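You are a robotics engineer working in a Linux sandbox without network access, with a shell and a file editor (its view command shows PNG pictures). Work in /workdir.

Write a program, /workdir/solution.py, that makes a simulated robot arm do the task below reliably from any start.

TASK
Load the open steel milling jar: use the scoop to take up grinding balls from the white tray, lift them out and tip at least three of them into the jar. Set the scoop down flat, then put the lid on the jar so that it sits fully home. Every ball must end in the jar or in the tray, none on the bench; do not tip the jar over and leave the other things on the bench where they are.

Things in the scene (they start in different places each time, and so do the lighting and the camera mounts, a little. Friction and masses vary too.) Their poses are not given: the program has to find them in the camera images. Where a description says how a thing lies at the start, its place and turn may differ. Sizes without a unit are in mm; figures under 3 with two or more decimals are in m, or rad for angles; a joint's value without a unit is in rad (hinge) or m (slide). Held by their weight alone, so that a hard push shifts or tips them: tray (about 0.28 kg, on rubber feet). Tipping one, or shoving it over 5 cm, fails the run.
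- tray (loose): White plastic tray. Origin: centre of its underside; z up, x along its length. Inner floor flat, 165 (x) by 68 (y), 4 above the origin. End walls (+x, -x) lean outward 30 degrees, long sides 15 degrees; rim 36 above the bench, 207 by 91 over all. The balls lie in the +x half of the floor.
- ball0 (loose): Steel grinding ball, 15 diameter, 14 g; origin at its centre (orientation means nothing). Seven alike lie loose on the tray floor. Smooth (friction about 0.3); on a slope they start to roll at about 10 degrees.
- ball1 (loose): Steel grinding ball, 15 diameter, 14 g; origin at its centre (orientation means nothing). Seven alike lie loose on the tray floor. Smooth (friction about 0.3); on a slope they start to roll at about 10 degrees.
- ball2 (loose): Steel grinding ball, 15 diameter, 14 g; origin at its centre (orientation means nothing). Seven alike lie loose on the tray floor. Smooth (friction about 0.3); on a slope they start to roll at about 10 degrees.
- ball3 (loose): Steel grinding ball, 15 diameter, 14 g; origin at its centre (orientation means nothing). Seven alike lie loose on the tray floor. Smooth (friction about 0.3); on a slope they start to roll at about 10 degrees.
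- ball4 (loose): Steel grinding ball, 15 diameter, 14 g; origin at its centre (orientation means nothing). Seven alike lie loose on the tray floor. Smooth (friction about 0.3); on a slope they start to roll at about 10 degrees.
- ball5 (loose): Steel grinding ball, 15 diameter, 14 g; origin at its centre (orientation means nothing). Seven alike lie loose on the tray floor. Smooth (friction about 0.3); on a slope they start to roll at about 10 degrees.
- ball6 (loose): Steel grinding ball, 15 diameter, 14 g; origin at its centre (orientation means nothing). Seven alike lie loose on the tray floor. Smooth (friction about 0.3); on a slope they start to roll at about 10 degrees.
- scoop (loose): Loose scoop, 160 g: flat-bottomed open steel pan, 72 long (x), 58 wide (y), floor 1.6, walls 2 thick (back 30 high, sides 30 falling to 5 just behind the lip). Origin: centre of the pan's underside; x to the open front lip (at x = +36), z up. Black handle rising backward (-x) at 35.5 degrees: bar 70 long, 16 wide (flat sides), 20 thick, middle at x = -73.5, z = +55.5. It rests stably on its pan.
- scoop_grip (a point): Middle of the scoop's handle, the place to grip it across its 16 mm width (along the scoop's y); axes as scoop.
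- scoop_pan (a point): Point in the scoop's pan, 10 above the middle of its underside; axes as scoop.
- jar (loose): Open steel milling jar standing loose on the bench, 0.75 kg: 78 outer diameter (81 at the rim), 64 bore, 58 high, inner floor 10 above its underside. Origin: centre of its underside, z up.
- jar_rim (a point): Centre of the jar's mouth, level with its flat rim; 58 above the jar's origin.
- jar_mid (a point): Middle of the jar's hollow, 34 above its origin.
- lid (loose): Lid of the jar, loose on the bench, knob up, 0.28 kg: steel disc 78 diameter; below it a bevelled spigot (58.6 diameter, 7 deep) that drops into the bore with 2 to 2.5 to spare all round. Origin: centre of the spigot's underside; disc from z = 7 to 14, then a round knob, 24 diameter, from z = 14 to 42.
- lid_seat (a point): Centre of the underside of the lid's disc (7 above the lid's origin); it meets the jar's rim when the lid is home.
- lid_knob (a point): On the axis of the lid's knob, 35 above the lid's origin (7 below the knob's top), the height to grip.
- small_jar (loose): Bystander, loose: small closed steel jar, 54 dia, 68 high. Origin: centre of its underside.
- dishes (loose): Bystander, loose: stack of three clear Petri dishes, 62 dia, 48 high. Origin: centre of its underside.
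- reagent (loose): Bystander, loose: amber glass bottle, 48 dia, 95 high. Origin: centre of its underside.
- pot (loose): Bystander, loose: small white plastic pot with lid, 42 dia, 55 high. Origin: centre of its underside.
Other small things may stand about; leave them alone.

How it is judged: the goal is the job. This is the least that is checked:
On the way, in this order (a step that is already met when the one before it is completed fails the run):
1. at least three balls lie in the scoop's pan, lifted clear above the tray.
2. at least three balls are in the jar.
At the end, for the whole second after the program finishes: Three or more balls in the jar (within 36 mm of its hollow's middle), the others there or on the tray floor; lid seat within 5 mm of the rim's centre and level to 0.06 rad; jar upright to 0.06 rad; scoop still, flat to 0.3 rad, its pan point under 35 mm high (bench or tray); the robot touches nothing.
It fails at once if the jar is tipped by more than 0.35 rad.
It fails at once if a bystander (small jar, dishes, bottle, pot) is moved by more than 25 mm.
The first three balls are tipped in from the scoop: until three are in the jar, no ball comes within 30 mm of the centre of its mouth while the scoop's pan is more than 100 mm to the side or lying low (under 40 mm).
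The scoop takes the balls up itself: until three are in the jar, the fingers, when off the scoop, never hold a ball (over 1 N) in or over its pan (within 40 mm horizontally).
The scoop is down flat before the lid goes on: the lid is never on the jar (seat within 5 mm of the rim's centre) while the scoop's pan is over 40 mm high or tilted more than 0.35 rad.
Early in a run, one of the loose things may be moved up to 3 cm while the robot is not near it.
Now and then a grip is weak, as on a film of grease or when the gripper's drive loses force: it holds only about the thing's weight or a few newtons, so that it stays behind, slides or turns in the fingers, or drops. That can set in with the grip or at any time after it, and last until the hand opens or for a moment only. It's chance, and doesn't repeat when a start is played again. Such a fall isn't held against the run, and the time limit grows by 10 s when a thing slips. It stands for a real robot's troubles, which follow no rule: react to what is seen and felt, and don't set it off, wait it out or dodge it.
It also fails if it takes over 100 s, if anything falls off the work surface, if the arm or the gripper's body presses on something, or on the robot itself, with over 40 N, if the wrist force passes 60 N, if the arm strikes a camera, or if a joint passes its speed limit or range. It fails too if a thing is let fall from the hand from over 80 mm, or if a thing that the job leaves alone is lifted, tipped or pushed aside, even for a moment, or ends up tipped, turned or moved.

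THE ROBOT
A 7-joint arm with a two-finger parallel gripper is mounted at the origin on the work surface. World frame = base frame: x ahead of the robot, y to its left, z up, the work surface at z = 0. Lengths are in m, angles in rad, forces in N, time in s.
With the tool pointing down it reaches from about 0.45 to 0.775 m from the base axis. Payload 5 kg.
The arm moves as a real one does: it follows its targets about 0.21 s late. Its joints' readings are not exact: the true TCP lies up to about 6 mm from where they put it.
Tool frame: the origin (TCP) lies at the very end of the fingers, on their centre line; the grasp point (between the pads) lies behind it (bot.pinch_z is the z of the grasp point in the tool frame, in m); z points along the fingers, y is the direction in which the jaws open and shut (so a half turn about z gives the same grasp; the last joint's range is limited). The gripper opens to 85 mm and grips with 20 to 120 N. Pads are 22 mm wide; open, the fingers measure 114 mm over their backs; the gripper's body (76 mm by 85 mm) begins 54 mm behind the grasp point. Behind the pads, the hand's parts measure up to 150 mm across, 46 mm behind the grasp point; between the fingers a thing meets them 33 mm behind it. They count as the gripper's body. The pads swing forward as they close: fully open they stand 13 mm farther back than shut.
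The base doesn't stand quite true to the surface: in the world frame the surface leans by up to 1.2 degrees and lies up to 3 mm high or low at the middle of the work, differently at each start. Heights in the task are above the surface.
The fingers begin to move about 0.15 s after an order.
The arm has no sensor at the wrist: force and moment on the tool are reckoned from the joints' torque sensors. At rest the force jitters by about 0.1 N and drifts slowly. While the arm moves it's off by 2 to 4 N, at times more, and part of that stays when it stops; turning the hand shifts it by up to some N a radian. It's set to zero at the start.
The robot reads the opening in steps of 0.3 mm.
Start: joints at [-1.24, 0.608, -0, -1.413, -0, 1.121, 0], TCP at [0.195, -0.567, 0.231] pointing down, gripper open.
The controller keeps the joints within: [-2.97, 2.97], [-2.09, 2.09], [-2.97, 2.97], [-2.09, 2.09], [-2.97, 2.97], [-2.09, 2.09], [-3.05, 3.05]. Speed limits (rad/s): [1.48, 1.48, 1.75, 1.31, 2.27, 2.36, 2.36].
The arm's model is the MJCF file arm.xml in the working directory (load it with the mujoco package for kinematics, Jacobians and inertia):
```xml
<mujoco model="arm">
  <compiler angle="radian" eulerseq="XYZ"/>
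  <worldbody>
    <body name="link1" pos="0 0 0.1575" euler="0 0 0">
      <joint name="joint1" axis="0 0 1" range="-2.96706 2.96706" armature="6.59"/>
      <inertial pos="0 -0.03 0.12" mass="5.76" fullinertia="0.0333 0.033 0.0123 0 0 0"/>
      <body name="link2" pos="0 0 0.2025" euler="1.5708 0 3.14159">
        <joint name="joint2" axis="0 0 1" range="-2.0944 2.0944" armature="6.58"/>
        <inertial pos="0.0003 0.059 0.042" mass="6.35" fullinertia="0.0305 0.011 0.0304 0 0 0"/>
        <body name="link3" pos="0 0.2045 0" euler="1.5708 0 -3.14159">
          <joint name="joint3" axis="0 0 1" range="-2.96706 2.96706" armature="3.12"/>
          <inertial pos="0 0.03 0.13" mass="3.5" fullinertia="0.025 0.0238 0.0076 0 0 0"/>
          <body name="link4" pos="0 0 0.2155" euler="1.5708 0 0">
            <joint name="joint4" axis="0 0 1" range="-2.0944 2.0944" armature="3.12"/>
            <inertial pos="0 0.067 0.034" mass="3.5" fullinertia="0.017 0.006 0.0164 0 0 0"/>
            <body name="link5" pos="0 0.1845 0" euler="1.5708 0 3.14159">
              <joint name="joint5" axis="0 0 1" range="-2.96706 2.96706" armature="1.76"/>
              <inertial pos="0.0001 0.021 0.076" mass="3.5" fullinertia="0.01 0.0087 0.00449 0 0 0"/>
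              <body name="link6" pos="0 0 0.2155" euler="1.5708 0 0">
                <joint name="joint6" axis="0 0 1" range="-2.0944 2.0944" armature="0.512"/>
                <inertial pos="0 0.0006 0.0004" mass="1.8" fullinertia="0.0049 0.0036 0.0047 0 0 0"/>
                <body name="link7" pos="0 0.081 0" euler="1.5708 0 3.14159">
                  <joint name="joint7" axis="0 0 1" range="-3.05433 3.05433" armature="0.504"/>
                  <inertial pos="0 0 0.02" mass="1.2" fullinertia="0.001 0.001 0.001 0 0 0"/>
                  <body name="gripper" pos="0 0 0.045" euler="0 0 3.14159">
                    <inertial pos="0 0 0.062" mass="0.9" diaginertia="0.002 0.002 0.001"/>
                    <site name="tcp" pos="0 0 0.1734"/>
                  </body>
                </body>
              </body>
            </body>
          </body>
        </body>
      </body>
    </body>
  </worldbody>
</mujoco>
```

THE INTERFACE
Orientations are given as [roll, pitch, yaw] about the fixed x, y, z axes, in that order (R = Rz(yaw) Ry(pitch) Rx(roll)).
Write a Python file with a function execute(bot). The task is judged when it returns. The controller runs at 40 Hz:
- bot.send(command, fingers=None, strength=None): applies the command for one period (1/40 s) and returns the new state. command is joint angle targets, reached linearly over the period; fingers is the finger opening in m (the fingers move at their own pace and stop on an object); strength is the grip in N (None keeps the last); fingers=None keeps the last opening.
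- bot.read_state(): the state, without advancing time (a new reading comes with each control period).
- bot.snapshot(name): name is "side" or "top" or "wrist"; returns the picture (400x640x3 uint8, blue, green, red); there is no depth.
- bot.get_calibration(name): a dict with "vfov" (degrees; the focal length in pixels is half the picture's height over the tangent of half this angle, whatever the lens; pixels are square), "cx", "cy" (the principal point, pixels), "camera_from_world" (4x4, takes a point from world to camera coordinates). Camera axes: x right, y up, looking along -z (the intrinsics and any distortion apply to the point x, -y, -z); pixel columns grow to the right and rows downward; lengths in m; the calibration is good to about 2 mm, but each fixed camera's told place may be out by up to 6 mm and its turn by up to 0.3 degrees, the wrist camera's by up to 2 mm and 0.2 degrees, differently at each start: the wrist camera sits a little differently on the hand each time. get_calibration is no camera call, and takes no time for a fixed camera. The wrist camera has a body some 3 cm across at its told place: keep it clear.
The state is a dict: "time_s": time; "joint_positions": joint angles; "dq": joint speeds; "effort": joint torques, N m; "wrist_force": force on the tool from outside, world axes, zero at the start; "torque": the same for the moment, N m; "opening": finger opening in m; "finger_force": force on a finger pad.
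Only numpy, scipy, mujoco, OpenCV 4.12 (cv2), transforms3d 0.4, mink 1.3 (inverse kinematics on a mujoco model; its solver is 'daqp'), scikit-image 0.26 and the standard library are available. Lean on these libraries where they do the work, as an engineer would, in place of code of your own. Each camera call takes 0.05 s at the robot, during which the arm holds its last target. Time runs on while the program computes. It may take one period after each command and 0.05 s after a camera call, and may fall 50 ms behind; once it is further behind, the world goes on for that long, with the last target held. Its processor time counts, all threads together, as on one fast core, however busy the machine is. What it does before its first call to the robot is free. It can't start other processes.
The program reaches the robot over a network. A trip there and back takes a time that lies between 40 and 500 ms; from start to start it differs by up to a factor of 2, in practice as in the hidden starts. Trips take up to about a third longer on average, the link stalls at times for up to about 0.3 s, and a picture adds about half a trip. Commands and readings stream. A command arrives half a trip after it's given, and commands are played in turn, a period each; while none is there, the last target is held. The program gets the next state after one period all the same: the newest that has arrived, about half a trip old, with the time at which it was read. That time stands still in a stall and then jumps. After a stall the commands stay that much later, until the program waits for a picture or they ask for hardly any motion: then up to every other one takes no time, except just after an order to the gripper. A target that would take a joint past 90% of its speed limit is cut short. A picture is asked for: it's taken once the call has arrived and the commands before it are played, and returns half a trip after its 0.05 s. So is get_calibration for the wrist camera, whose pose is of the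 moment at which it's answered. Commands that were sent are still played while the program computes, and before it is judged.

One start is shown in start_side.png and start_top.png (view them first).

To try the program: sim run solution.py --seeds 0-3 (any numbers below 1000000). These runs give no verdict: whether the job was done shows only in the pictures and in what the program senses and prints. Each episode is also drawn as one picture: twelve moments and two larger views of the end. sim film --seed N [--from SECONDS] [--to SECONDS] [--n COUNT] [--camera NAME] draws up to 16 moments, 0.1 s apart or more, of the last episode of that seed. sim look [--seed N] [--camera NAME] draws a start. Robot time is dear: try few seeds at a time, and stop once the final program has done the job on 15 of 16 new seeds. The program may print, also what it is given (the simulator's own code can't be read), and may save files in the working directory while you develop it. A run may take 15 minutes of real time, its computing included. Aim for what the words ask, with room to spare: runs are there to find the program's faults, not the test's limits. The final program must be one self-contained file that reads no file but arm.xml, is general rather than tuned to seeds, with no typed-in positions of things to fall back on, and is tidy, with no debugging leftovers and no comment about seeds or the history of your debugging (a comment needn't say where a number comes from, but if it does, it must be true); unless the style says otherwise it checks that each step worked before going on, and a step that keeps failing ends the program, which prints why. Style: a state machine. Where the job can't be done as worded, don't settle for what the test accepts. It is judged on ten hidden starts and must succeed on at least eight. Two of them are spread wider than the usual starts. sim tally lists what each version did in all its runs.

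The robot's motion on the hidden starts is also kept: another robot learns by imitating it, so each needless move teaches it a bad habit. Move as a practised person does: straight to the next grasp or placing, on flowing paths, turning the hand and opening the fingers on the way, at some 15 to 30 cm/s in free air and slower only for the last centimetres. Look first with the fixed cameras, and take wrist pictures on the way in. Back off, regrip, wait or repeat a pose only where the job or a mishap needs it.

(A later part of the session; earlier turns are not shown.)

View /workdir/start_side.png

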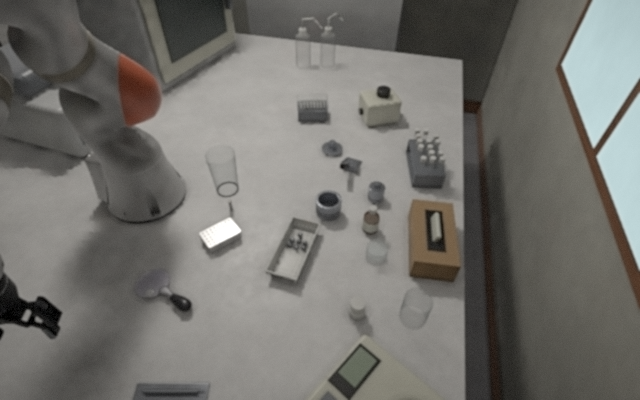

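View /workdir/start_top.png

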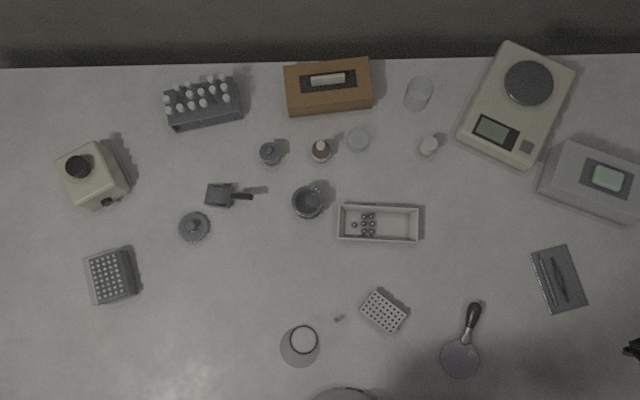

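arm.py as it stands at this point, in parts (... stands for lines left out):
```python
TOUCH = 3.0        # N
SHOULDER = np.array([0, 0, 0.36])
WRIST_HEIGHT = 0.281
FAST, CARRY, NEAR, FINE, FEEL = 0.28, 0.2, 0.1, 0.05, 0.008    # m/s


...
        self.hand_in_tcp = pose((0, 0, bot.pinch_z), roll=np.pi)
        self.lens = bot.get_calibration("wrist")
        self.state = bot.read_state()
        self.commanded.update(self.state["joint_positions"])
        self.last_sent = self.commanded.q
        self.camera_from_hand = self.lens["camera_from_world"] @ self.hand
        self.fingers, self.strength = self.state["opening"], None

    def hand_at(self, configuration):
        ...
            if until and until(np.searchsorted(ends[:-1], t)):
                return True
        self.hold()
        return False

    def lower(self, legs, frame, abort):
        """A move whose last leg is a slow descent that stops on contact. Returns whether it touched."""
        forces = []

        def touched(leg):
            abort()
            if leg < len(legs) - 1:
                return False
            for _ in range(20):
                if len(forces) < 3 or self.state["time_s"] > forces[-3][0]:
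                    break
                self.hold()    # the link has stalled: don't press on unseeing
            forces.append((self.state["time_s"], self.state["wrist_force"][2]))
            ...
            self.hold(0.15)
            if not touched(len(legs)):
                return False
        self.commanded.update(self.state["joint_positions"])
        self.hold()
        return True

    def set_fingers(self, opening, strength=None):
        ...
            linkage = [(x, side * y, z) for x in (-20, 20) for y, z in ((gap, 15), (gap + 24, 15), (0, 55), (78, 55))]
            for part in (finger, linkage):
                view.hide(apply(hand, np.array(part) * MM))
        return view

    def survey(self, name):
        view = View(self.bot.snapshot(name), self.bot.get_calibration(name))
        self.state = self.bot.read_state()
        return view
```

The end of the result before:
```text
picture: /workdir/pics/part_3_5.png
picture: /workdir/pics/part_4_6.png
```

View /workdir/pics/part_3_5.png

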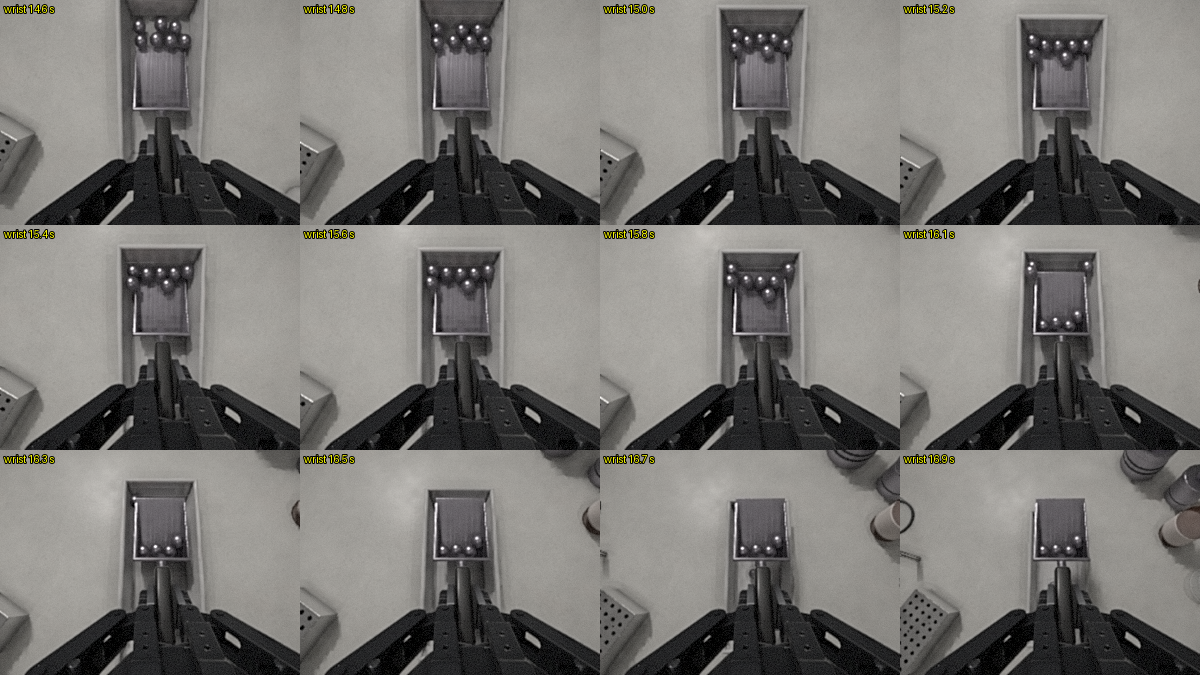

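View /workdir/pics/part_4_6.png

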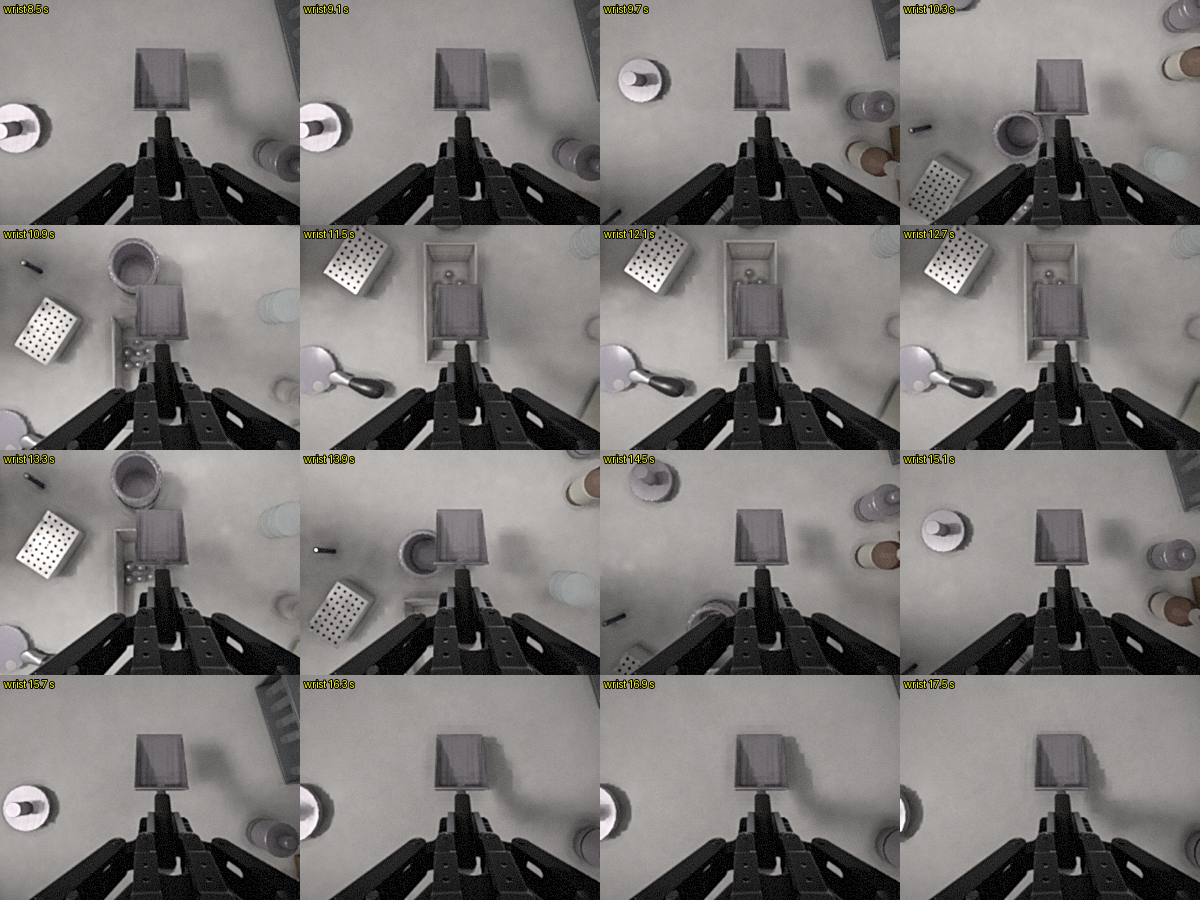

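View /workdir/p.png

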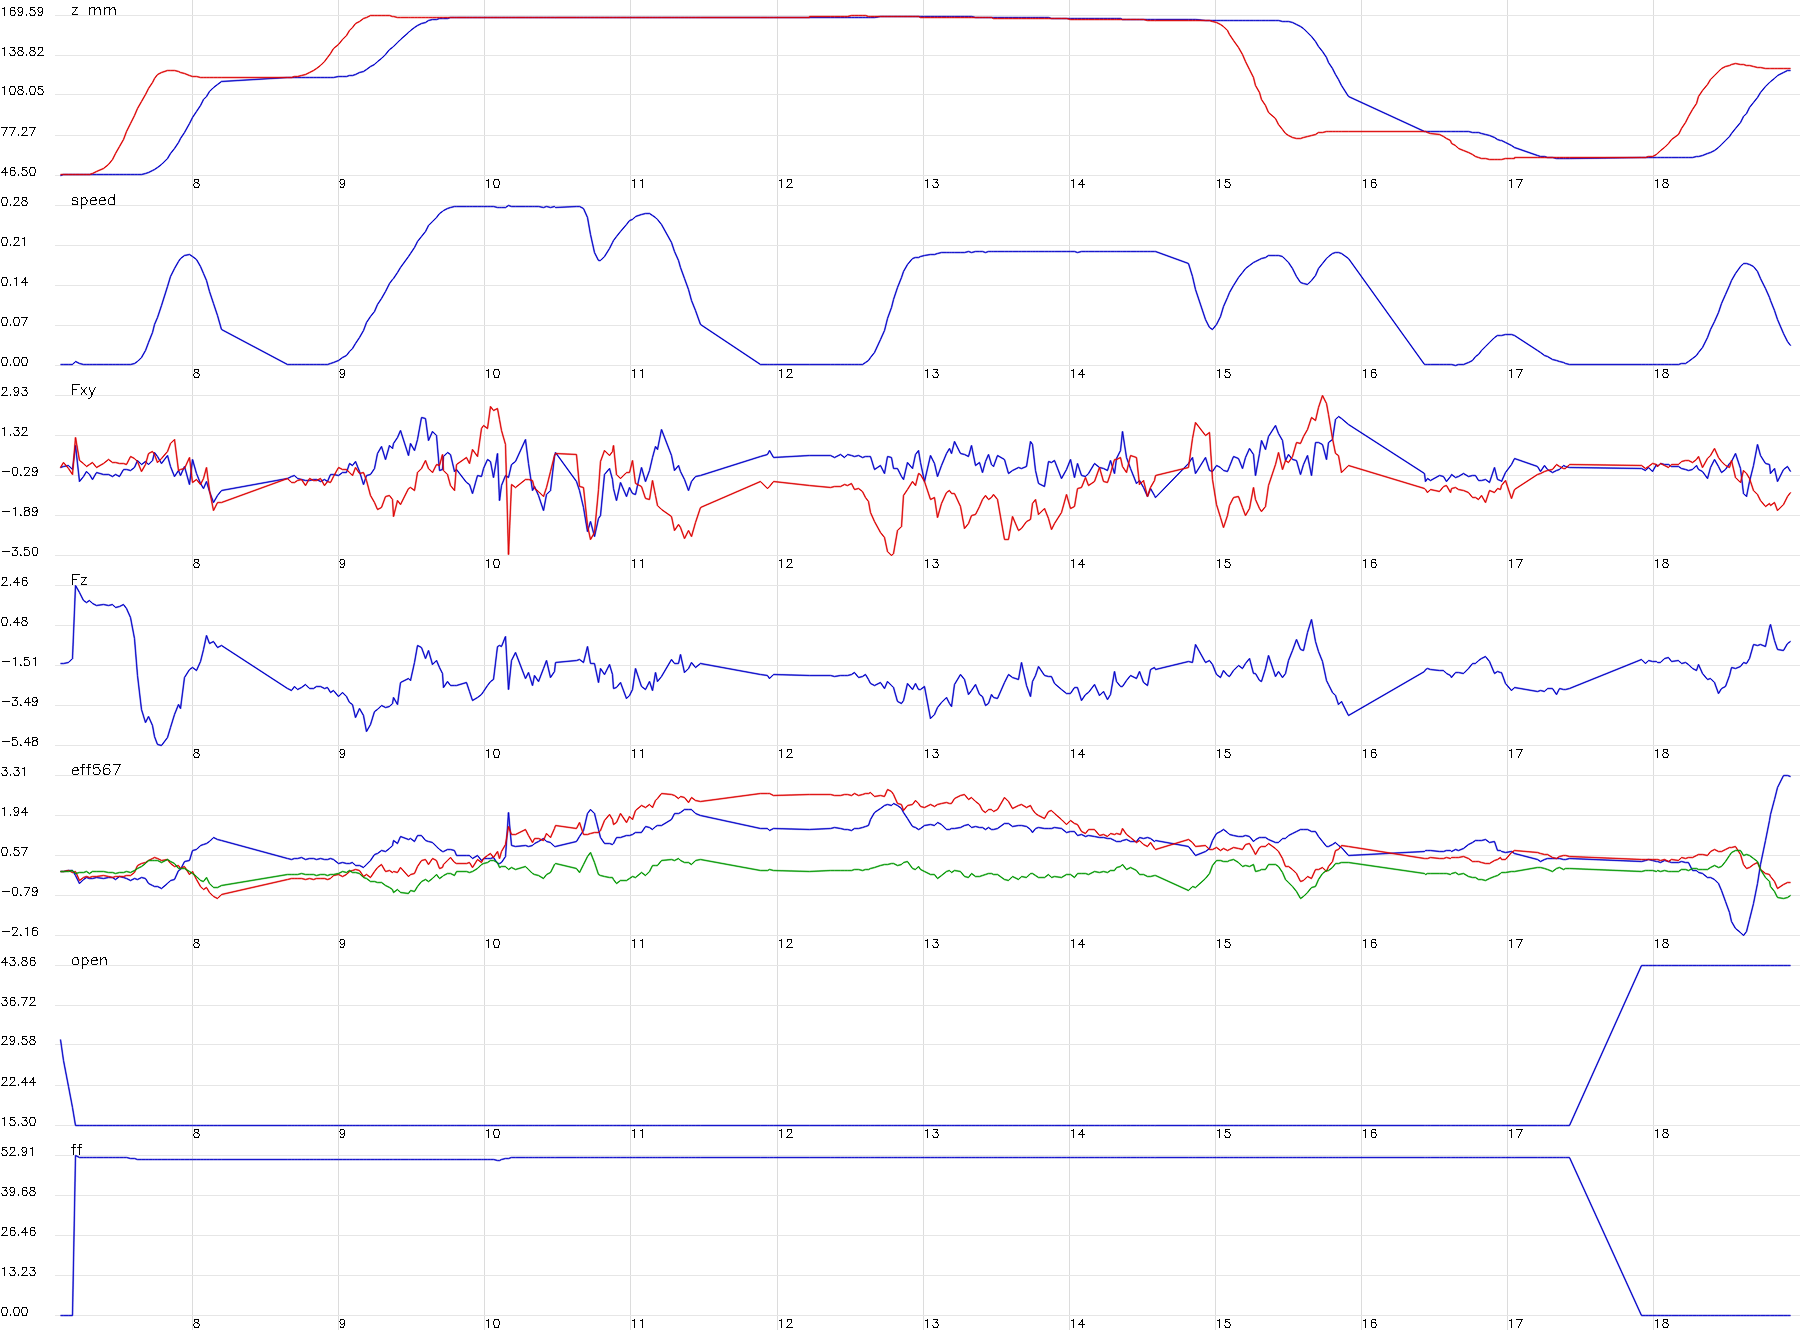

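```bash
cd /workdir; cat > g4.py <<'E'
from show import *
for r in sys.argv[1:]:
    d=load(r);L=d['log'];cuts=[p[3] for p in d['pics']];out=[]
    for a,b in zip(cuts,cuts[1:]):
        f=np.array([s['finger_force'] for _,_,s in L[a:b]]);t=np.array([s['time_s'] for _,_,s in L[a:b]])
        if len(f)>20 and f[2]>15:
            k=np.where(np.abs(f-f[2])>.25)[0];k=k[k>2]
            out.append('[%.1f-%.1f f=%.1f first>.25 at %s; before %.2f]'%(t[0],t[-1],f[2],'%.1f (%.1f)'%(t[k[0]],f[min(k[0]+4,len(f)-1)]-f[2]) if len(k) else '-',np.abs(f[2:max(3,k[0]-4) if len(k) else None]-f[2]).max()))
    print(r,*out,sep='\n   ')
E
python g4.py 3 4 5 6 7; python local.py "{'cur':S(h=10,p1=-6,back=12,p0=4,v0=100,v1=45),'v150/90':S(h=10,p1=-6,back=12,p0=3,v0=150,v1=90,v2=60),'v200':S(h=10,p1=-6,back=12,p0=3,v0=200,v1=160,v2=70),'p1':S(h=10,p1=-6,back=12,p0=1,v0=100,v1=45),'p10':S(h=16,p1=-10,back=12,p0=10,v0=100,v1=45),'slow':S(h=10,p1=-6,back=12,p0=3,v0=60,v1=25)}"
```

```text
3
   [8.9-11.7 f=60.1 first>.25 at -; before 0.03]
   [12.1-18.3 f=60.1 first>.25 at 14.7 (0.8); before 0.09]
   [18.8-20.3 f=68.1 first>.25 at -; before 0.03]
   [20.9-21.8 f=68.2 first>.25 at -; before 0.00]
   [22.2-25.1 f=68.2 first>.25 at 23.9 (-0.2); before 0.04]
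   [25.6-28.5 f=69.8 first>.25 at -; before 0.03]
   [36.4-39.9 f=25.2 first>.25 at 39.3 (-25.2); before 0.01]
4
   [8.5-11.2 f=51.1 first>.25 at -; before 0.04]
   [11.6-17.0 f=51.1 first>.25 at 13.6 (0.8); before 0.03]
   [17.5-18.9 f=54.5 first>.25 at -; before 0.00]
   [19.3-22.3 f=54.5 first>.25 at 21.1 (0.3); before 0.11]
   [22.6-25.4 f=54.9 first>.25 at 25.3 (0.7); before 0.03]
   [33.1-36.6 f=22.8 first>.25 at 35.8 (-22.8); before 0.01]
5
   [8.9-11.2 f=51.3 first>.25 at -; before 0.03]
   [11.6-16.9 f=51.4 first>.25 at 13.6 (0.7); before 0.05]
   [17.4-18.9 f=52.5 first>.25 at -; before 0.00]
   [19.4-22.3 f=52.5 first>.25 at 21.1 (0.7); before 0.05]
   [22.6-25.2 f=53.6 first>.25 at 25.2 (0.8); before 0.03]
   [38.3-41.8 f=22.6 first>.25 at 41.0 (-22.6); before 0.01]
6
   [8.7-11.8 f=51.5 first>.25 at -; before 0.05]
   [12.2-17.4 f=51.5 first>.25 at 14.0 (0.7); before 0.03]
   [17.8-19.9 f=53.7 first>.25 at -; before 0.00]
   [20.3-23.2 f=53.7 first>.25 at 22.1 (1.6); before 0.01]
   [23.6-26.6 f=56.1 first>.25 at 26.5 (2.8); before 0.03]
   [40.2-43.7 f=39.6 first>.25 at 42.9 (-39.6); before 0.02]
7
   [8.7-11.5 f=51.4 first>.25 at 10.1 (0.5); before 0.01]
   [12.2-15.9 f=52.0 first>.25 at -; before 0.00]
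   [16.4-17.4 f=52.0 first>.25 at -; before 0.00]
   [22.6-25.4 f=51.3 first>.25 at -; before 0.03]
   [25.9-31.1 f=51.3 first>.25 at 27.7 (0.7); before 0.14]
   [31.5-32.4 f=51.2 first>.25 at -; before 0.00]
   [32.8-35.8 f=51.2 first>.25 at 34.6 (3.2); before 0.09]
   [36.1-39.6 f=55.3 first>.25 at 39.4 (2.3); before 0.03]
   [47.3-50.8 f=32.9 first>.25 at 50.0 (-32.9); before 0.01]
   [55.5-58.1 f=21.9 first>.25 at 57.0 (2.0); before 0.01]
cur                pan [ 0  0  0  0  0 15 39  6] spilled runs 0 left-ball peak z [30. 40. 42.] T 2.7
v150/90            pan [ 0  0  0  0  2 32 20  6] spilled runs 0 left-ball peak z [30. 39. 42.] T 1.9
v200               pan [ 0  0  0  0  1 31 22  6] spilled runs 0 left-ball peak z [29. 38. 41.] T 1.6
p1                 pan [ 0  0  0  0  0 16 39  5] spilled runs 0 left-ball peak z [30. 40. 42.] T 2.7
p10                pan [ 0  0  0  0  0 18 37  5] spilled runs 0 left-ball peak z [38. 41. 42.] T 3.0
slow               pan [ 0  0  0  0  1 20 39  0] spilled runs 0 left-ball peak z [31. 40. 59.] T 3.6
```

```bash
cd /workdir; python - <<'E'
def sub(s,a,b,n=1):
    assert s.count(a)>=1,a
    return s.replace(a,b)
def between(s,a,b,new):
    i=s.index(a);j=s.index(b,i);return s[:i]+new+s[j:]
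s=open('vis.py').read()
s=sub(s,"ring(32, 58, -1, 60)","ring(32.3, 58, -1, 60)")
s=sub(s,"ring(39, 13.5, n=48), ring(39, 7.5, n=48)","ring(38.8, 13.5, n=48), ring(38.8, 7.5, n=48)")
s=sub(s,"    black: np.ndarray = ()\n","    black: np.ndarray = ()\n    chamfer: float = 0.0    # how far the light can move its outline in or out\n")
s=sub(s,"ring(22, 58, n=8))","ring(22, 58, n=8), chamfer=0.3 * MM)")
s=sub(s,"ring(48, 14, n=16))","ring(48, 14, n=16), chamfer=0.6 * MM)")
s=sub(s,"turn=0.0, tilt=0.3 * DEG):\n        \"\"\"Find a thing near where it is expected. Returns its pose and the fit's quality.\"\"\"",
 "turn=0.0, height=6 * MM, tilt=0.3 * DEG):\n        \"\"\"Find a thing within reach and turn of a guess, whose height and tilt may be out by about\n        as much as given. Returns its pose and the fit's quality.\"\"\"")
s=sub(s,"        shifts = [depth * sight + (x, y, 0) for depth in range(-12, 13, 3) for","        depths = range(-12, 13, 3) if height > 3 * MM else [0]\n        shifts = [depth * sight + (x, y, 0) for depth in depths for")
s=sub(s,"spread(4 * MM, 6 * MM, tilt, 3 * DEG), (4, 3, 2))","spread(4 * MM, height, tilt, 3 * DEG), (4, 3, 2))")
s=sub(s,"        x = np.zeros(6)\n","        swell = shape.chamfer * self.focal / np.linalg.norm(self.eye - start[:3, 3])\n        x = np.zeros(7)\n")
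s=sub(s,"*(x[3:] * sigma[3:])[::-1]","*(x[3:6] * sigma[3:])[::-1]")
s=sub(s,"- targets) * left).sum(axis=1)","- targets) * left).sum(axis=1) + x[6] * swell")
s=between(s,"    def new_spots","        _, _, stats",'''    def speckle(self):
        """Local contrast at the scale of a ball seen from a fixed camera; nil where the view is hidden."""
        fine = cv2.GaussianBlur(self.tone, (0, 0), 0.7) - cv2.medianBlur(self.tone, 5)
        coarse = cv2.GaussianBlur(self.tone, (0, 0), 1.2) - cv2.GaussianBlur(self.tone, (0, 0), 4)
        return np.sqrt(cv2.GaussianBlur(fine ** 2 + coarse ** 2, (0, 0), 1.5)) * self.clear

    def new_spots(self, earlier):
        """Pixels of small marks that lie where earlier pictures from this camera show bare bench."""
        now, then = self.speckle(), np.max([view.speckle() for view in earlier], axis=0)
        marked = (now > 0.06) & (now > 2.5 * then)
''')
open('vis.py','w').write(s)

s=open('arm.py').read()
s=between(s,"    def lower(","            for _ in range(20)",'''    def lower(self, legs, frame, watch=None):
        """A move whose last leg is a slow descent that stops on contact. watch() is called until that leg."""
        forces = []

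        def touched(leg):
            if leg < len(legs) - 1:
                return watch and watch()
''')
s=sub(s,'''                return False
        self.commanded.update(self.state["joint_positions"])
        self.hold()
        return True
''','''                return
        self.commanded.update(self.state["joint_positions"])
        self.hold()
''')
s=between(s,"    def survey(","        return view\n",'''    def overview(self):
        """A picture from the top camera, with the arm masked out."""
        view = View(self.bot.snapshot("top"), self.bot.get_calibration("top"))
        self.state = self.bot.read_state()
        hand = self.hand
        joints = [*self.measured.data.xpos[1:], hand[:3, 3]]
        girth = ring(105, 0, n=12)[:, :3]
        for a, b in zip(joints, joints[1:]):
            view.hide(np.vstack([a + girth, b + girth]))
''')
s=sub(s,"0.05, 0.008 ","0.05, 0.007 ")
open('arm.py','w').write(s)

s=open('job.py').read()
s=sub(s,"LID_GRIP = pose((0, 0, 39 * MM))","LID_GRIP = pose((0, 0, 41 * MM))")
s=sub(s,"SCOOP_STRENGTH, LIGHT_STRENGTH = 50, 22  ","SCOOP_STRENGTH, LIGHT_STRENGTH = 50, 20  ")
s=between(s,"class Slipping","def scoop_grip",'''class Stirred(Exception):
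    """The force on the pads has changed: the carried thing may have moved in the fingers."""


class Slipping(Exception):
    """The scoop has turned or slid too far in the fingers, or they have lost their force on it."""


''')
s=sub(s,"        self.if_dropped = None      # the state that recovers the carried thing\n","        self.pad_force = 0.0        # as it was when the carried thing was last seen\n        self.if_dropped = self.if_stirred = None               # states that see to the carried thing\n")
s=sub(s,"        self.first_view = self.view_at_rest = None\n","        self.overviews = []         # top pictures from before any ball was moved\n")
s=sub(s,"            except Slipping:\n","            except Stirred:\n                self.say(\"  something moved in the fingers\")\n                state = self.if_stirred\n            except Slipping:\n")
s=sub(s,"def find_strays(self, view, before):","def find_strays(self, view):")
s=sub(s,"new_spots(before)","new_spots(self.overviews)")
s=between(s,"    def close_on","    def carry(",'''    def close_on(self, held, strength, if_dropped, if_stirred=None):
        self.held, self.if_dropped, self.if_stirred = held, if_dropped, if_stirred
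        self.arm.set_fingers(0, strength)
        self.arm.hold()

    def release(self):
        self.held = None
        self.arm.set_fingers(OPEN)
        self.arm.wait_for_fingers()

    def check_present(self, leg=None):
        if self.arm.state["opening"] < 8 * MM:
            raise Dropped

    def check_hold(self, leg=None):
        self.check_present()
        if self.arm.strength == SCOOP_STRENGTH and self.arm.state["finger_force"] < 0.4 * SCOOP_STRENGTH:
            raise Slipping

    def check_steady(self):
        """For free moves that end near contact, and so rely on the last picture of the carried thing."""
        self.check_hold()
        if abs(self.arm.state["finger_force"] - self.pad_force) > 0.3:
            raise Stirred

    def look_at_held(self):
        view = self.arm.look()
        self.check_present()
        self.pad_force = self.arm.state["finger_force"]
        return view

''')
s=between(s,"    def look_with_scoop","        scoop = self.arm.hand @ self.held",'''    def look_with_scoop(self):
        """Take a wrist picture, check the scoop in the hand and count its load."""
        view = self.look_at_held()
        self.check_hold()
        quality = self.measure_scoop(view)
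        # Scraping the tray needs a sound grip; pouring and putting down can make do with a shifted one.
        most_turn, most_slide = (18 * DEG, 22 * MM) if self.load or self.in_jar >= NEEDED else (9 * DEG, 10 * MM)
        slip = self.grip @ self.held
        if quality < 0.3 or tilt_of(slip) > most_turn or np.linalg.norm(apply(slip, SCOOP_GRIP) - SCOOP_GRIP) > most_slide:
            raise Slipping
''')
s=sub(s,"for z in (0, 3, -3, -7, -12)])","for z in (0, 3, -3, -7, -12, -17, -22)])")
s=s.replace('self.arm.survey("top")','self.arm.overview()')
s=sub(s,'''        self.first_view = View(view.image, self.arm.bot.get_calibration("top"))
        tint, black = view.contrast
''','''        self.overviews = [deepcopy(view)]
        tint, black = view.contrast
''')
s=between(s,"    def pick_scoop","    def use_scoop",'''    def pick_scoop(self):
        """Go to the scoop and see it close up."""
        self.reach_to(self.scoop_grasp(self.scoop) @ pose(85 * MM * UP))
        scoop, quality = self.arm.look().locate(SCOOP, self.scoop, 45 * MM, 20 * DEG,
                                                tilt=(0.3 if self.scoop_down else 4) * DEG)
        print(f"    scoop q={quality:.2f}", *fmt(scoop))  #DBG
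        if quality < 0.45:
            return self.find_scoop
        self.scoop = scoop
        return self.grip_scoop

    def grip_scoop(self):
        scoop = self.scoop
        grasp = self.scoop_grasp(scoop)
        self.grip = inv(scoop) @ grasp
        self.arm.move([(grasp @ pose(35 * MM * UP), 0.15), (grasp, 0.07)])
        self.close_on(inv(self.grip), SCOOP_STRENGTH, self.find_scoop, self.check_scoop)
        if self.scoop_rest is None:
            self.scoop_rest, self.bench_points["scoop"] = scoop, scoop[:3, 3]
            # While the fingers close, see whether the tray is still where it was.
            self.overviews.append(self.arm.overview())
            tray, quality = self.overviews[-1].locate(TRAY, self.tray, 40 * MM, 10 * DEG, height=MM)
            print(f"    tray top q={quality:.2f}", *fmt(tray))  #DBG
            if quality > GOOD_FIT and apart(tray, self.tray) > 8 * MM:
                self.tray = self.on_bench(tray)
        self.arm.wait_for_fingers()
        self.scoop_down, self.load = False, 0

        if pitch_of(scoop) < -25 * DEG:    # it lay on its back: it has to be put flat and gripped afresh
            self.carry([(raised(scoop, 0.07), CARRY)])
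            return self.lay_scoop_down
        self.carry([(at(upright(scoop), 0, 75, CARRY_PITCH if self.strokes else 0), CARRY)])
        return self.check_scoop

    def check_scoop(self):
        self.look_with_scoop()
        return self.use_scoop()

''')
s=sub(s,"FEEL)], self.held @ LIP, self.check_hold)","FEEL)], self.held @ LIP, self.check_steady)")
s=sub(s,".locate(JAR, jar, 45 * MM)\n            print",".locate(JAR, jar, 45 * MM, height=3 * MM)\n            print")
s=sub(s,'''        poured = self.load
        self.carry([(at(jar, -15, JAR_RIM + 22, -2), NEAR), (at(jar, -12, JAR_RIM + 7, 8), FINE),
                    (at(jar, -12, JAR_RIM + 7, 20), 0.02), (at(jar, -14, JAR_RIM + 7, 30), 0.03)], LIP)
''','''        poured = self.load
        self.arm.move([(at(jar, -15, JAR_RIM + 22, -2), NEAR), (at(jar, -12, JAR_RIM + 7, 8), FINE),
                       (at(jar, -12, JAR_RIM + 7, 20), 0.02), (at(jar, -14, JAR_RIM + 7, 30), 0.03)],
                      self.held @ LIP, lambda leg: self.check_steady() if leg < 2 else self.check_hold())
''')
s=sub(s,"0.012)], self.held @ LIP, self.check_hold)","0.012)], self.held @ LIP, self.check_steady)")
s=sub(s,'''        self.find_strays(self.arm.overview(), self.view_at_rest)
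        self.arm.wait_for_fingers()
        return self.check_scoop_down()''','''        self.find_strays(self.arm.overview())
        self.release()
        return self.check_scoop_down''')
s=between(s,"    def pick_lid","    # ------------------------------------------------------------ putting",'''    def pick_lid(self):
        """Go to the lid and see it from nearly straight above, where its height hardly matters to its place."""
        on_bench = self.lid[2, 3] < self.bench_height(self.lid[:3, 3]) + 10 * MM
        expected = self.on_bench(self.lid) if on_bench else self.lid
        over = raised(upright(self.lid_grasp(expected)), 0.095)
        self.reach_to(self.aimed(over, np.eye(4), at(expected, 0, 14)[:3, 3], 145))
        lid, quality = self.arm.look().locate(LID, expected, 45 * MM, 0, *((2 * MM, 0.3 * DEG) if on_bench else (3 * MM, 4 * DEG)))
        print(f"    lid q={quality:.2f}", *fmt(lid), *fmt(expected))  #DBG
        if quality < 0.45:
            return self.find_lid
        self.lid = lid
        return self.grip_lid

    def grip_lid(self):
        grasp = self.lid_grasp(self.lid)
        self.arm.move([(grasp @ pose(62 * MM * UP), CARRY), (grasp @ pose(20 * MM * UP), 0.15), (grasp, 0.06)])
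        self.close_on(inv(LID_GRIP), LIGHT_STRENGTH, self.find_lid, self.seat_lid)
        self.arm.wait_for_fingers()
        return self.seat_lid

    def seat_lid(self):
        """Carry the lid over the jar, measure both in one picture, and lower the spigot into the bore."""
        start = self.arm.target @ self.held
        jar = upright(self.on_bench(self.jar), heading(start))
        lift = [(raised(upright(start), 0.105 - start[2, 3]), CARRY)] if start[2, 3] < 0.1 else []
        self.carry(lift + [(raised(jar, CLEAR), FAST)], blend=0.6)
        view = self.look_at_held()
        hand = self.arm.hand
        slides = np.outer(np.r_[0:-19:-1, 1:8] * MM, UP)
        lid = view.best_of(LID, hand @ shifted_poses(self.held, slides), np.minimum(0.05, 10 * np.abs(slides[:, 2])))
        lid, quality = view.fit(LID, lid, spread(0.5 * MM, 3 * MM, 0.3 * DEG, 0) * (1, 3, 1, 1, 1, 1), (4, 3, 2))
        self.held = pose((inv(hand) @ lid)[:3, 3])
        print(f"    lid held q={quality:.2f}", *fmt(inv(hand) @ lid))  #DBG
        view.hide(apply(lid, DISC_HULL), 2)
        seen, quality = view.fit(JAR, jar, spread(2 * MM, 0.3 * MM, 0.2 * DEG, 0), (6, 4, 2))
        print(f"    jar q={quality:.2f}", *fmt(seen), *fmt(jar))  #DBG
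        if quality < GOOD_FIT:
            seen, quality = view.locate(JAR, jar, 35 * MM, height=MM)
            if quality > GOOD_FIT and apart(seen, jar) > 6 * MM:
                self.say("  the jar has been moved")
                self.jar = seen
                return self.seat_lid
        self.jar = jar = upright(seen if quality > GOOD_FIT else jar)

        self.arm.lower([(at(jar, 0, LID_HOME + 30), 0.15), (at(jar, 0, LID_HOME + 10), FINE),
                        (at(jar, 0, LID_HOME + 2.5), FEEL)], self.held, self.check_steady)
        print("    touch", *fmt(inv(jar) @ self.arm.target @ self.held))  #DBG
        self.release()
        return self.check_lid

    def check_lid(self):
        """A lid whose spigot has caught on the rim lies off centre and tilted."""
        home = at(self.jar, 0, LID_HOME)
        view = self.look_down_on(at(home, 0, 14)[:3, 3], home[2, 3] + 0.115)
        self.lid, quality = view.locate(LID, home, 20 * MM, height=2 * MM, tilt=4 * DEG)
        print(f"    lid q={quality:.2f}", *fmt(inv(self.jar) @ self.lid))  #DBG
        if quality < 0.45:
            return self.find_lid
        if apart(self.lid, home) < 5 * MM and tilt_of(self.lid) < 3.5 * DEG:
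            return None
        self.say("  the lid is not home")
        self.lid = raised(self.lid, 4 * MM)
        return self.pick_lid

''')
s=sub(s,'''        self.arm.set_fingers(0, LIGHT_STRENGTH)    # so that it can turn back in the fingers
        self.measure_scoop(self.arm.look())
        self.check_hold()
''','''        self.measure_scoop(self.look_at_held())
''')
s=sub(s,'''            self.scoop = upright(scoop)
            self.release()
''','''            self.scoop = upright(scoop)    # it is as good as down already
            self.release()
''')
s=sub(s,'''        self.arm.move(legs, until=self.check_hold)
        self.measure_scoop(self.arm.look())''','''        self.arm.move(legs, until=self.check_present)
        self.measure_scoop(self.look_at_held())''')
s=sub(s,"        return self.check_scoop_down()\n","        return self.check_scoop_down\n")
s=between(s,"    def recover(","    def survey_unhindered",'''    def recover(self, shape, last_seen, guesses, turn):
        """Look for a thing that has left the hand: from above where it was lost, else over the whole bench.

        guesses(place) lists ways it may lie, the likeliest first, each with how far its height and tilt may be out."""
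        lost = self.on_bench(last_seen if self.held is None else self.arm.hand @ self.held)
        height, reach = (HAND_CLEAR, 0.06) if apart(lost, last_seen) < 30 * MM else (0.19, 0.12)
        self.held = None
        for attempt in range(2):
            if attempt:
                yaws = np.arange(0, 2 * turn + 1e-6, 5 * DEG)
                lost = self.on_bench(self.detect(self.overview_unhindered(), shape, yaws, [self.jar])[0])
            view = self.look_down_on(lost[:3, 3], height)
            matches = [view.locate(shape, guess, reach, turn, *leeway) for guess, *leeway in guesses(lost)]
            for m in matches: print(f"    match q={m[1]:.2f}", *fmt(m[0]))  #DBG
            found, quality = matches[np.argmax([match[1] - 0.1 * (i > 0) for i, match in enumerate(matches)])]
            if quality > GOOD_FIT:
                return found
        return None

    def find_scoop(self):
        def guesses(place):
            return [(resting(place, pitch * DEG), 6 * MM, (4 if pitch else 1) * DEG) for pitch in (0, -43, -15, 15)]

        scoop = self.recover(SCOOP, self.scoop, guesses, np.pi)
        if scoop is None:
            raise Failed("the scoop is lost, or lies so that its handle cannot be gripped")
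        self.scoop, self.load = scoop, 0
        self.scoop_down = tilt_of(scoop) < 6 * DEG and abs(scoop[2, 3] - self.bench_height(scoop[:3, 3])) < 9 * MM
        step = self.next_step()
        near = apart(self.arm.target, self.scoop_grasp(scoop)) < 45 * MM
        return self.grip_scoop if step == self.pick_scoop and near and self.arm.target[2, 3] < 0.16 else step

    def find_lid(self):
        def guesses(place):
            on_jar = [(at(self.jar, 0, LID_HOME + 4), 3 * MM, 5 * DEG)] if apart(place, self.jar) < 0.12 else []
            return [(place, 2 * MM, 0.3 * DEG), (raised(place, 15 * MM), 8 * MM, 8 * DEG)] + on_jar

        self.lid = self.recover(LID, self.lid, guesses, 0)
        if self.lid is None:
            raise Failed("the lid is lost, or lies so that its knob cannot be gripped")
        if apart(self.lid, self.jar) < 10 * MM:
            return self.check_lid
        return self.grip_lid if apart(self.arm.target, self.lid) < 0.09 and self.arm.target[2, 3] < 0.16 else self.pick_lid

''')
s=s.replace("survey_unhindered","overview_unhindered")
s=sub(s,"self.find_strays(self.overview_unhindered(), self.first_view)","self.find_strays(self.overview_unhindered())")
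s=sub(s,"(ball, 0.012)], held, lambda: None)","(ball, FEEL)], held)")
s=sub(s,"self.aimed(hand, np.eye(4), place, 120))","self.aimed(hand, np.eye(4), place, 130))")
open('job.py','w').write(s)
s=open('vis.py').read()
s=sub(s,"from dataclasses","from copy import deepcopy\nfrom dataclasses")
open('vis.py','w').write(s)
E
cat vis.py arm.py job.py > build.py
cat > t_l.py <<'E'
from show import *
for r in sys.argv[1:]:
    d=load(r);c,st=d['cal']['wrist']
    m=mujoco.MjModel.from_xml_path('arm.xml');cf=mink.Configuration(m);cf.update(st['joint_positions']);H0=cf.get_transform_frame_to_world('tcp','site').as_matrix()@pose((0,0,-.0187),roll=np.pi);CH=c['camera_from_world']@H0
    N=[n for n in d['notes'] if d['pics'][n[0]][0]=='wrist'];pts=[[n for n in N if n[1]==k][0][3][:3,3] for k in('SCOOP','TRAY')]
    j=Job.__new__(Job);j.bench_points=dict(enumerate(pts))
    def view(n):
        v=View(d['pics'][n[0]][1],c,n[5]);v.clear=np.unpackbits(n[6]).reshape(400,640);return v
    for k,sh,h in(('JAR',JAR,3),('LID',LID,2)):
        n=[n for n in N if n[1]==k][0];g=j.on_bench(n[3]);T,q=view(n).locate(sh,g,.02,height=h*MM);print(r,k,'plane %.1f old %.1f new %.1f q %.2f'%(g[2,3]*1e3,n[3][2,3]*1e3,T[2,3]*1e3,q))
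E
python t_l.py 3 4 5 6 7; python t_s.py 9 2>/dev/null; sim run dev.py --seeds 7-10
```

```text
3 JAR plane 1.2 old 2.1 new 0.2 q 0.93
3 LID plane 3.5 old 2.6 new 3.0 q 0.84
4 JAR plane -2.3 old 2.3 new -1.6 q 0.80
4 LID plane -2.2 old 0.7 new -1.3 q 0.88
5 JAR plane 0.8 old 5.2 new 1.8 q 0.80
5 LID plane 3.2 old 4.6 new 4.0 q 0.73
6 JAR plane 0.8 old 4.5 new 1.9 q 0.83
6 LID plane 1.0 old -6.2 new 0.2 q 0.89
7 JAR plane 3.4 old 5.9 new 3.5 q 0.76
7 LID plane 4.2 old 0.2 new 4.0 q 0.85
seed 7: ran (40.13 s, 1.44 s of it while the program computed)
  peaks (forces smoothed over 0.04 s; joint_speed as a share of its limit): {'wrist_N': 8.78, 'joint_speed': 0.6}
  printed:
      0.1 s  survey
    [1.14, 0.64, 0.65]
        tray 0.90 [510.0, -243.9, 0.0] [0.0, 0.0, 82.0]
    [1.99, 1.22, 0.86]
        jar 0.94 [502.6, -13.4, 0.0] [0.0, 0.0, -0.0]
    [1.94, 1.36, 1.13]
        scoop 0.84 [476.5, 315.7, 0.0] [0.0, 0.0, 81.2]
    [1.41, 0.89, 0.68]
        lid 0.80 [571.2, 395.2, 0.0] [0.0, 0.0, 0.0]
      0.4 s  pick scoop
        scoop q=0.72 [476.6, 320.1, 5.7] [-0.1, -0.2, 80.8]
      5.4 s  grip scoop
        tray top q=0.89 [509.9, -244.4, -0.1] [-0.0, -0.0, 82.0]
      8.1 s  check scoop
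        held q=0.61 [36.0, 0.7, 0.4] [-0.0, -0.2, 0.1]
        load 0
      8.6 s  enter tray
        held q=0.71 [36.0, 0.6, 0.1] [-0.1, -0.2, 0.0]
        load 0
        tray q=0.83 [512.7, -236.5, -3.1] [-0.0, -0.1, 82.8]
        touch [-6.0, -0.0, 3.9] [-0.0, 5.0, -0.0]
     14.4 s  scoop balls
        held q=0.83 [35.9, 0.4, -0.6] [-0.1, -0.1, -0.0]
        load 5
     18.1 s    5 balls in the pan
     18.1 s  pour
        held q=0.74 [36.0, 0.3, -0.9] [-0.1, -0.1, -0.0]
        load 5
        jar q=0.84 [504.5, -5.7, 0.4] [-0.1, -0.0, 82.7] [502.6, -13.4, 0.5] [0.0, 0.0, 82.7]
        held q=0.59 [35.3, 0.3, -2.0] [-0.1, 0.5, 0.0]
        load 0
     23.2 s    5 tipped in, 3 to be seen past the lip
     23.2 s  park scoop
        touch [-0.0, -0.0, -0.1] [0.0, 0.0, -0.0]
     27.0 s  check scoop down
        down q=0.67 [-0.0, 0.1, 1.2] [-0.1, -0.2, 0.0] []
     27.5 s  pick lid
        lid q=0.85 [589.6, 407.4, 6.4] [0.0, -0.1, -0.0] [571.2, 395.2, 6.2] [0.0, 0.0, 0.0]
     29.8 s  grip lid
     31.8 s  seat lid
        lid held q=0.95 [0.2, 0.4, -39.4] [-0.0, -0.0, 0.0]
        jar q=0.86 [502.7, -6.4, 0.5] [-0.0, -0.0, 80.8] [504.5, -5.7, 0.5] [0.0, 0.0, 80.8]
        touch [-0.0, 0.0, 53.5] [0.0, 0.0, 0.0]
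     37.3 s  check lid
        lid q=0.85 [0.8, 0.3, 52.1] [-0.8, 0.3, 0.0]
     38.7 s  done: 5 balls in the jar, lid home
    saved 8
seed 8: ran (40.63 s, 1.49 s of it while the program computed)
  peaks (forces smoothed over 0.04 s; joint_speed as a share of its limit): {'wrist_N': 19.36, 'joint_speed': 0.56}
  printed:
      0.2 s  survey
    [0.97, 0.82, 0.65]
        tray 0.64 [456.1, -257.0, 0.0] [0.0, 0.0, 98.9]
    [1.8, 1.29, 0.96]
        jar 0.99 [448.9, 96.2, 0.0] [0.0, 0.0, 0.0]
    [1.93, 1.14, 1.03]
        scoop 0.79 [605.0, 284.4, 0.0] [0.0, 0.0, 80.6]
    [1.33, 1.0, 0.87]
        lid 0.79 [509.0, 299.2, 0.0] [0.0, 0.0, 0.0]
      0.6 s  pick scoop
        scoop q=0.75 [616.5, 297.5, -1.0] [-0.0, -0.1, 82.5]
      5.7 s  grip scoop
        tray top q=0.65 [454.4, -248.2, -0.0] [-0.0, -0.0, 98.0]
      8.6 s  check scoop
        held q=0.70 [35.7, -0.1, 0.2] [0.0, -0.0, -0.3]
        load 0
      9.1 s  enter tray
        held q=0.74 [35.7, -0.4, -0.0] [0.0, 0.1, -0.4]
        load 0
        tray q=0.95 [456.7, -240.1, -0.5] [-0.0, -0.0, 98.7]
        touch [-6.0, -0.0, 5.4] [-0.0, 5.0, -0.0]
     14.9 s  scoop balls
        held q=0.83 [36.3, 0.2, 0.8] [0.0, -0.5, -0.1]
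        load 5
     18.7 s    5 balls in the pan
     18.7 s  pour
        held q=0.71 [36.3, 0.3, 0.6] [0.0, -0.3, -0.1]
        load 5
        jar q=0.71 [447.5, 105.0, 0.5] [0.1, -0.0, 99.1] [448.9, 96.2, -0.7] [0.0, 0.0, 99.1]
        held q=0.67 [35.6, 0.2, -0.6] [0.0, 0.3, -0.1]
        load 0
     24.6 s    5 tipped in, 4 to be seen past the lip
     24.6 s  park scoop
        touch [0.0, -0.1, -0.1] [-0.0, -0.0, -0.0]
     28.4 s  check scoop down
        down q=0.77 [0.3, -0.2, 0.6] [-0.0, 0.1, 0.2] []
     28.8 s  pick lid
        lid q=0.86 [501.9, 307.2, -0.7] [-0.1, -0.0, -0.0] [509.0, 299.2, -0.2] [0.0, 0.0, 0.0]
     30.8 s  grip lid
     32.8 s  seat lid
        lid held q=0.74 [-0.1, 0.6, -40.5] [-0.0, -0.0, -0.0]
        jar q=0.85 [446.0, 103.9, -0.1] [-0.0, -0.0, 82.7] [447.5, 105.0, -0.1] [0.0, 0.0, 82.7]
        touch [-0.0, 0.0, 53.5] [0.0, 0.0, -0.0]
     37.7 s  check lid
        lid q=0.92 [0.3, -0.8, 51.4] [-0.8, -0.2, -0.0]
     39.2 s  done: 5 balls in the jar, lid home
    saved 11
seed 9: ran (39.11 s, 1.32 s of it while the program computed)
  peaks (forces smoothed over 0.04 s; joint_speed as a share of its limit): {'wrist_N': 17.09, 'joint_speed': 0.55}
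  printed:
      0.1 s  survey
    [1.2, 0.94, 0.72]
        tray 0.91 [439.1, -256.4, 0.0] [0.0, 0.0, 97.9]
    [1.95, 1.11, 0.87]
        jar 0.97 [607.4, 120.0, 0.0] [0.0, 0.0, 0.0]
    [1.85, 1.32, 1.24]
        scoop 0.70 [620.0, 311.2, 0.0] [0.0, 0.0, 94.7]
    [1.59, 0.88, 0.92]
        lid 0.98 [428.3, 350.6, 0.0] [0.0, 0.0, -0.0]
      0.3 s  pick scoop
        scoop q=0.89 [598.9, 336.5, -3.1] [0.0, 0.0, 94.8]
      5.2 s  grip scoop
        tray top q=0.83 [439.3, -256.4, -0.1] [0.0, -0.1, 97.9]
      8.0 s  check scoop
        held q=0.87 [35.1, -0.4, -0.8] [0.0, 0.5, 0.2]
        load 0
      8.4 s  enter tray
        held q=0.87 [35.8, -0.7, 0.5] [0.1, -0.2, 0.1]
        load 0
        tray q=0.87 [436.5, -252.6, 2.4] [0.1, 0.0, 98.5]
        touch [-6.0, 0.0, 5.2] [-0.0, 5.0, -0.0]
     14.0 s  scoop balls
        held q=0.96 [35.7, -0.8, -0.0] [0.1, -0.0, 0.1]
        load 5
     17.6 s    5 balls in the pan
     17.6 s  pour
        held q=0.84 [35.7, -0.9, -0.0] [0.1, -0.1, 0.1]
        load 5
        jar q=0.93 [600.5, 125.9, -0.2] [0.1, -0.0, 98.5] [607.4, 120.0, -1.2] [0.0, 0.0, 98.5]
        held q=0.62 [34.9, -0.8, -1.1] [0.2, 0.7, 0.0]
        load 0
     23.6 s    5 tipped in, 3 to be seen past the lip
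     23.6 s  park scoop
        touch [-0.0, 0.0, 0.7] [0.0, 0.0, -0.0]
     27.0 s  check scoop down
        down q=0.86 [-0.1, -0.2, 0.5] [-0.0, -0.1, 0.3] []
     27.4 s  pick lid
        lid q=0.89 [418.1, 352.7, -2.6] [0.0, -0.0, -0.0] [428.3, 350.6, -2.7] [0.0, 0.0, -0.0]
     29.4 s  grip lid
     31.3 s  seat lid
        lid held q=0.91 [-0.2, -0.6, -38.9] [-0.0, 0.0, -0.0]
        jar q=0.92 [599.9, 125.3, -0.8] [-0.0, -0.0, 94.8] [600.5, 125.9, -0.8] [0.0, 0.0, 94.8]
        touch [-0.0, 0.0, 53.5] [0.0, 0.0, 0.0]
     36.3 s  check lid
        lid q=0.90 [1.1, 1.0, 51.2] [0.9, -0.8, 0.0]
     37.8 s  done: 5 balls in the jar, lid home
    saved 9
seed 10: ran (40.94 s, 1.36 s of it while the program computed)
  peaks (forces smoothed over 0.04 s; joint_speed as a share of its limit): {'wrist_N': 11.54, 'joint_speed': 0.57}
  printed:
      0.1 s  survey
    [1.04, 0.7, 0.58]
        tray 0.74 [635.4, -225.5, 0.0] [0.0, 0.0, 79.5]
    [1.9, 1.21, 0.99]
        jar 0.99 [583.4, 77.6, 0.0] [0.0, 0.0, -0.0]
    [1.91, 1.24, 1.21]
        scoop 0.90 [627.4, 299.7, 0.0] [0.0, 0.0, 83.1]
    [1.37, 0.83, 0.97]
        lid 0.89 [417.1, 415.2, 0.0] [0.0, 0.0, -0.0]
      0.5 s  pick scoop
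        scoop q=0.81 [621.7, 305.1, 1.7] [0.1, -0.1, 82.8]
      5.5 s  grip scoop
        tray top q=0.88 [635.4, -225.7, -0.3] [0.0, -0.1, 79.6]
      8.4 s  check scoop
        held q=0.61 [36.8, 0.3, 0.7] [0.1, -0.5, -0.5]
        load 0
      8.9 s  enter tray
        held q=0.75 [36.8, 0.5, 0.1] [0.1, -0.4, -0.3]
        load 0
        tray q=0.92 [637.6, -218.1, -4.4] [0.1, -0.0, 80.6]
        touch [-6.0, -0.0, 5.9] [-0.0, 5.0, -0.0]
     14.4 s  scoop balls
        held q=0.81 [37.0, 1.8, 0.1] [0.2, -0.5, 0.3]
        load 5
     18.1 s    5 balls in the pan
     18.1 s  pour
        held q=0.78 [37.0, 1.9, -0.1] [0.3, -0.5, 0.4]
        load 5
        jar q=0.82 [582.1, 85.9, -0.3] [0.1, -0.0, 81.0] [583.4, 77.6, -0.8] [0.0, 0.0, 81.0]
        held q=0.58 [36.5, 1.9, -1.1] [0.3, 0.1, 0.3]
        load 0
     23.7 s    5 tipped in, 3 to be seen past the lip
     23.7 s  park scoop
        touch [0.0, -0.1, -0.4] [-0.0, -0.0, -0.0]
     27.5 s  check scoop down
        down q=0.77 [-0.2, 0.3, 1.2] [0.1, 0.0, 0.3] []
     27.9 s  pick lid
        lid q=0.89 [395.4, 423.8, 3.1] [0.0, 0.1, -0.0] [417.1, 415.2, 3.2] [0.0, 0.0, -0.0]
     30.4 s  grip lid
     32.4 s  seat lid
        lid held q=0.86 [0.0, 1.2, -38.7] [-0.0, -0.1, 0.0]
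        jar q=0.79 [581.1, 83.9, -0.6] [-0.0, -0.0, 82.5] [582.1, 85.9, -0.6] [0.0, 0.0, 82.5]
        touch [-0.0, 0.0, 53.5] [0.0, 0.0, 0.0]
     37.9 s  check lid
        lid q=0.78 [1.4, 0.7, 50.9] [0.8, -0.6, 0.0]
     39.5 s  done: 5 balls in the jar, lid home
    saved 10
seed 7 drawn, picture: /workdir/pics/film_14_7.png
seed 8 drawn, picture: /workdir/pics/film_14_8.png
seed 9 drawn, picture: /workdir/pics/film_14_9.png
seed 10 drawn, picture: /workdir/pics/film_14_10.png
4 run
```

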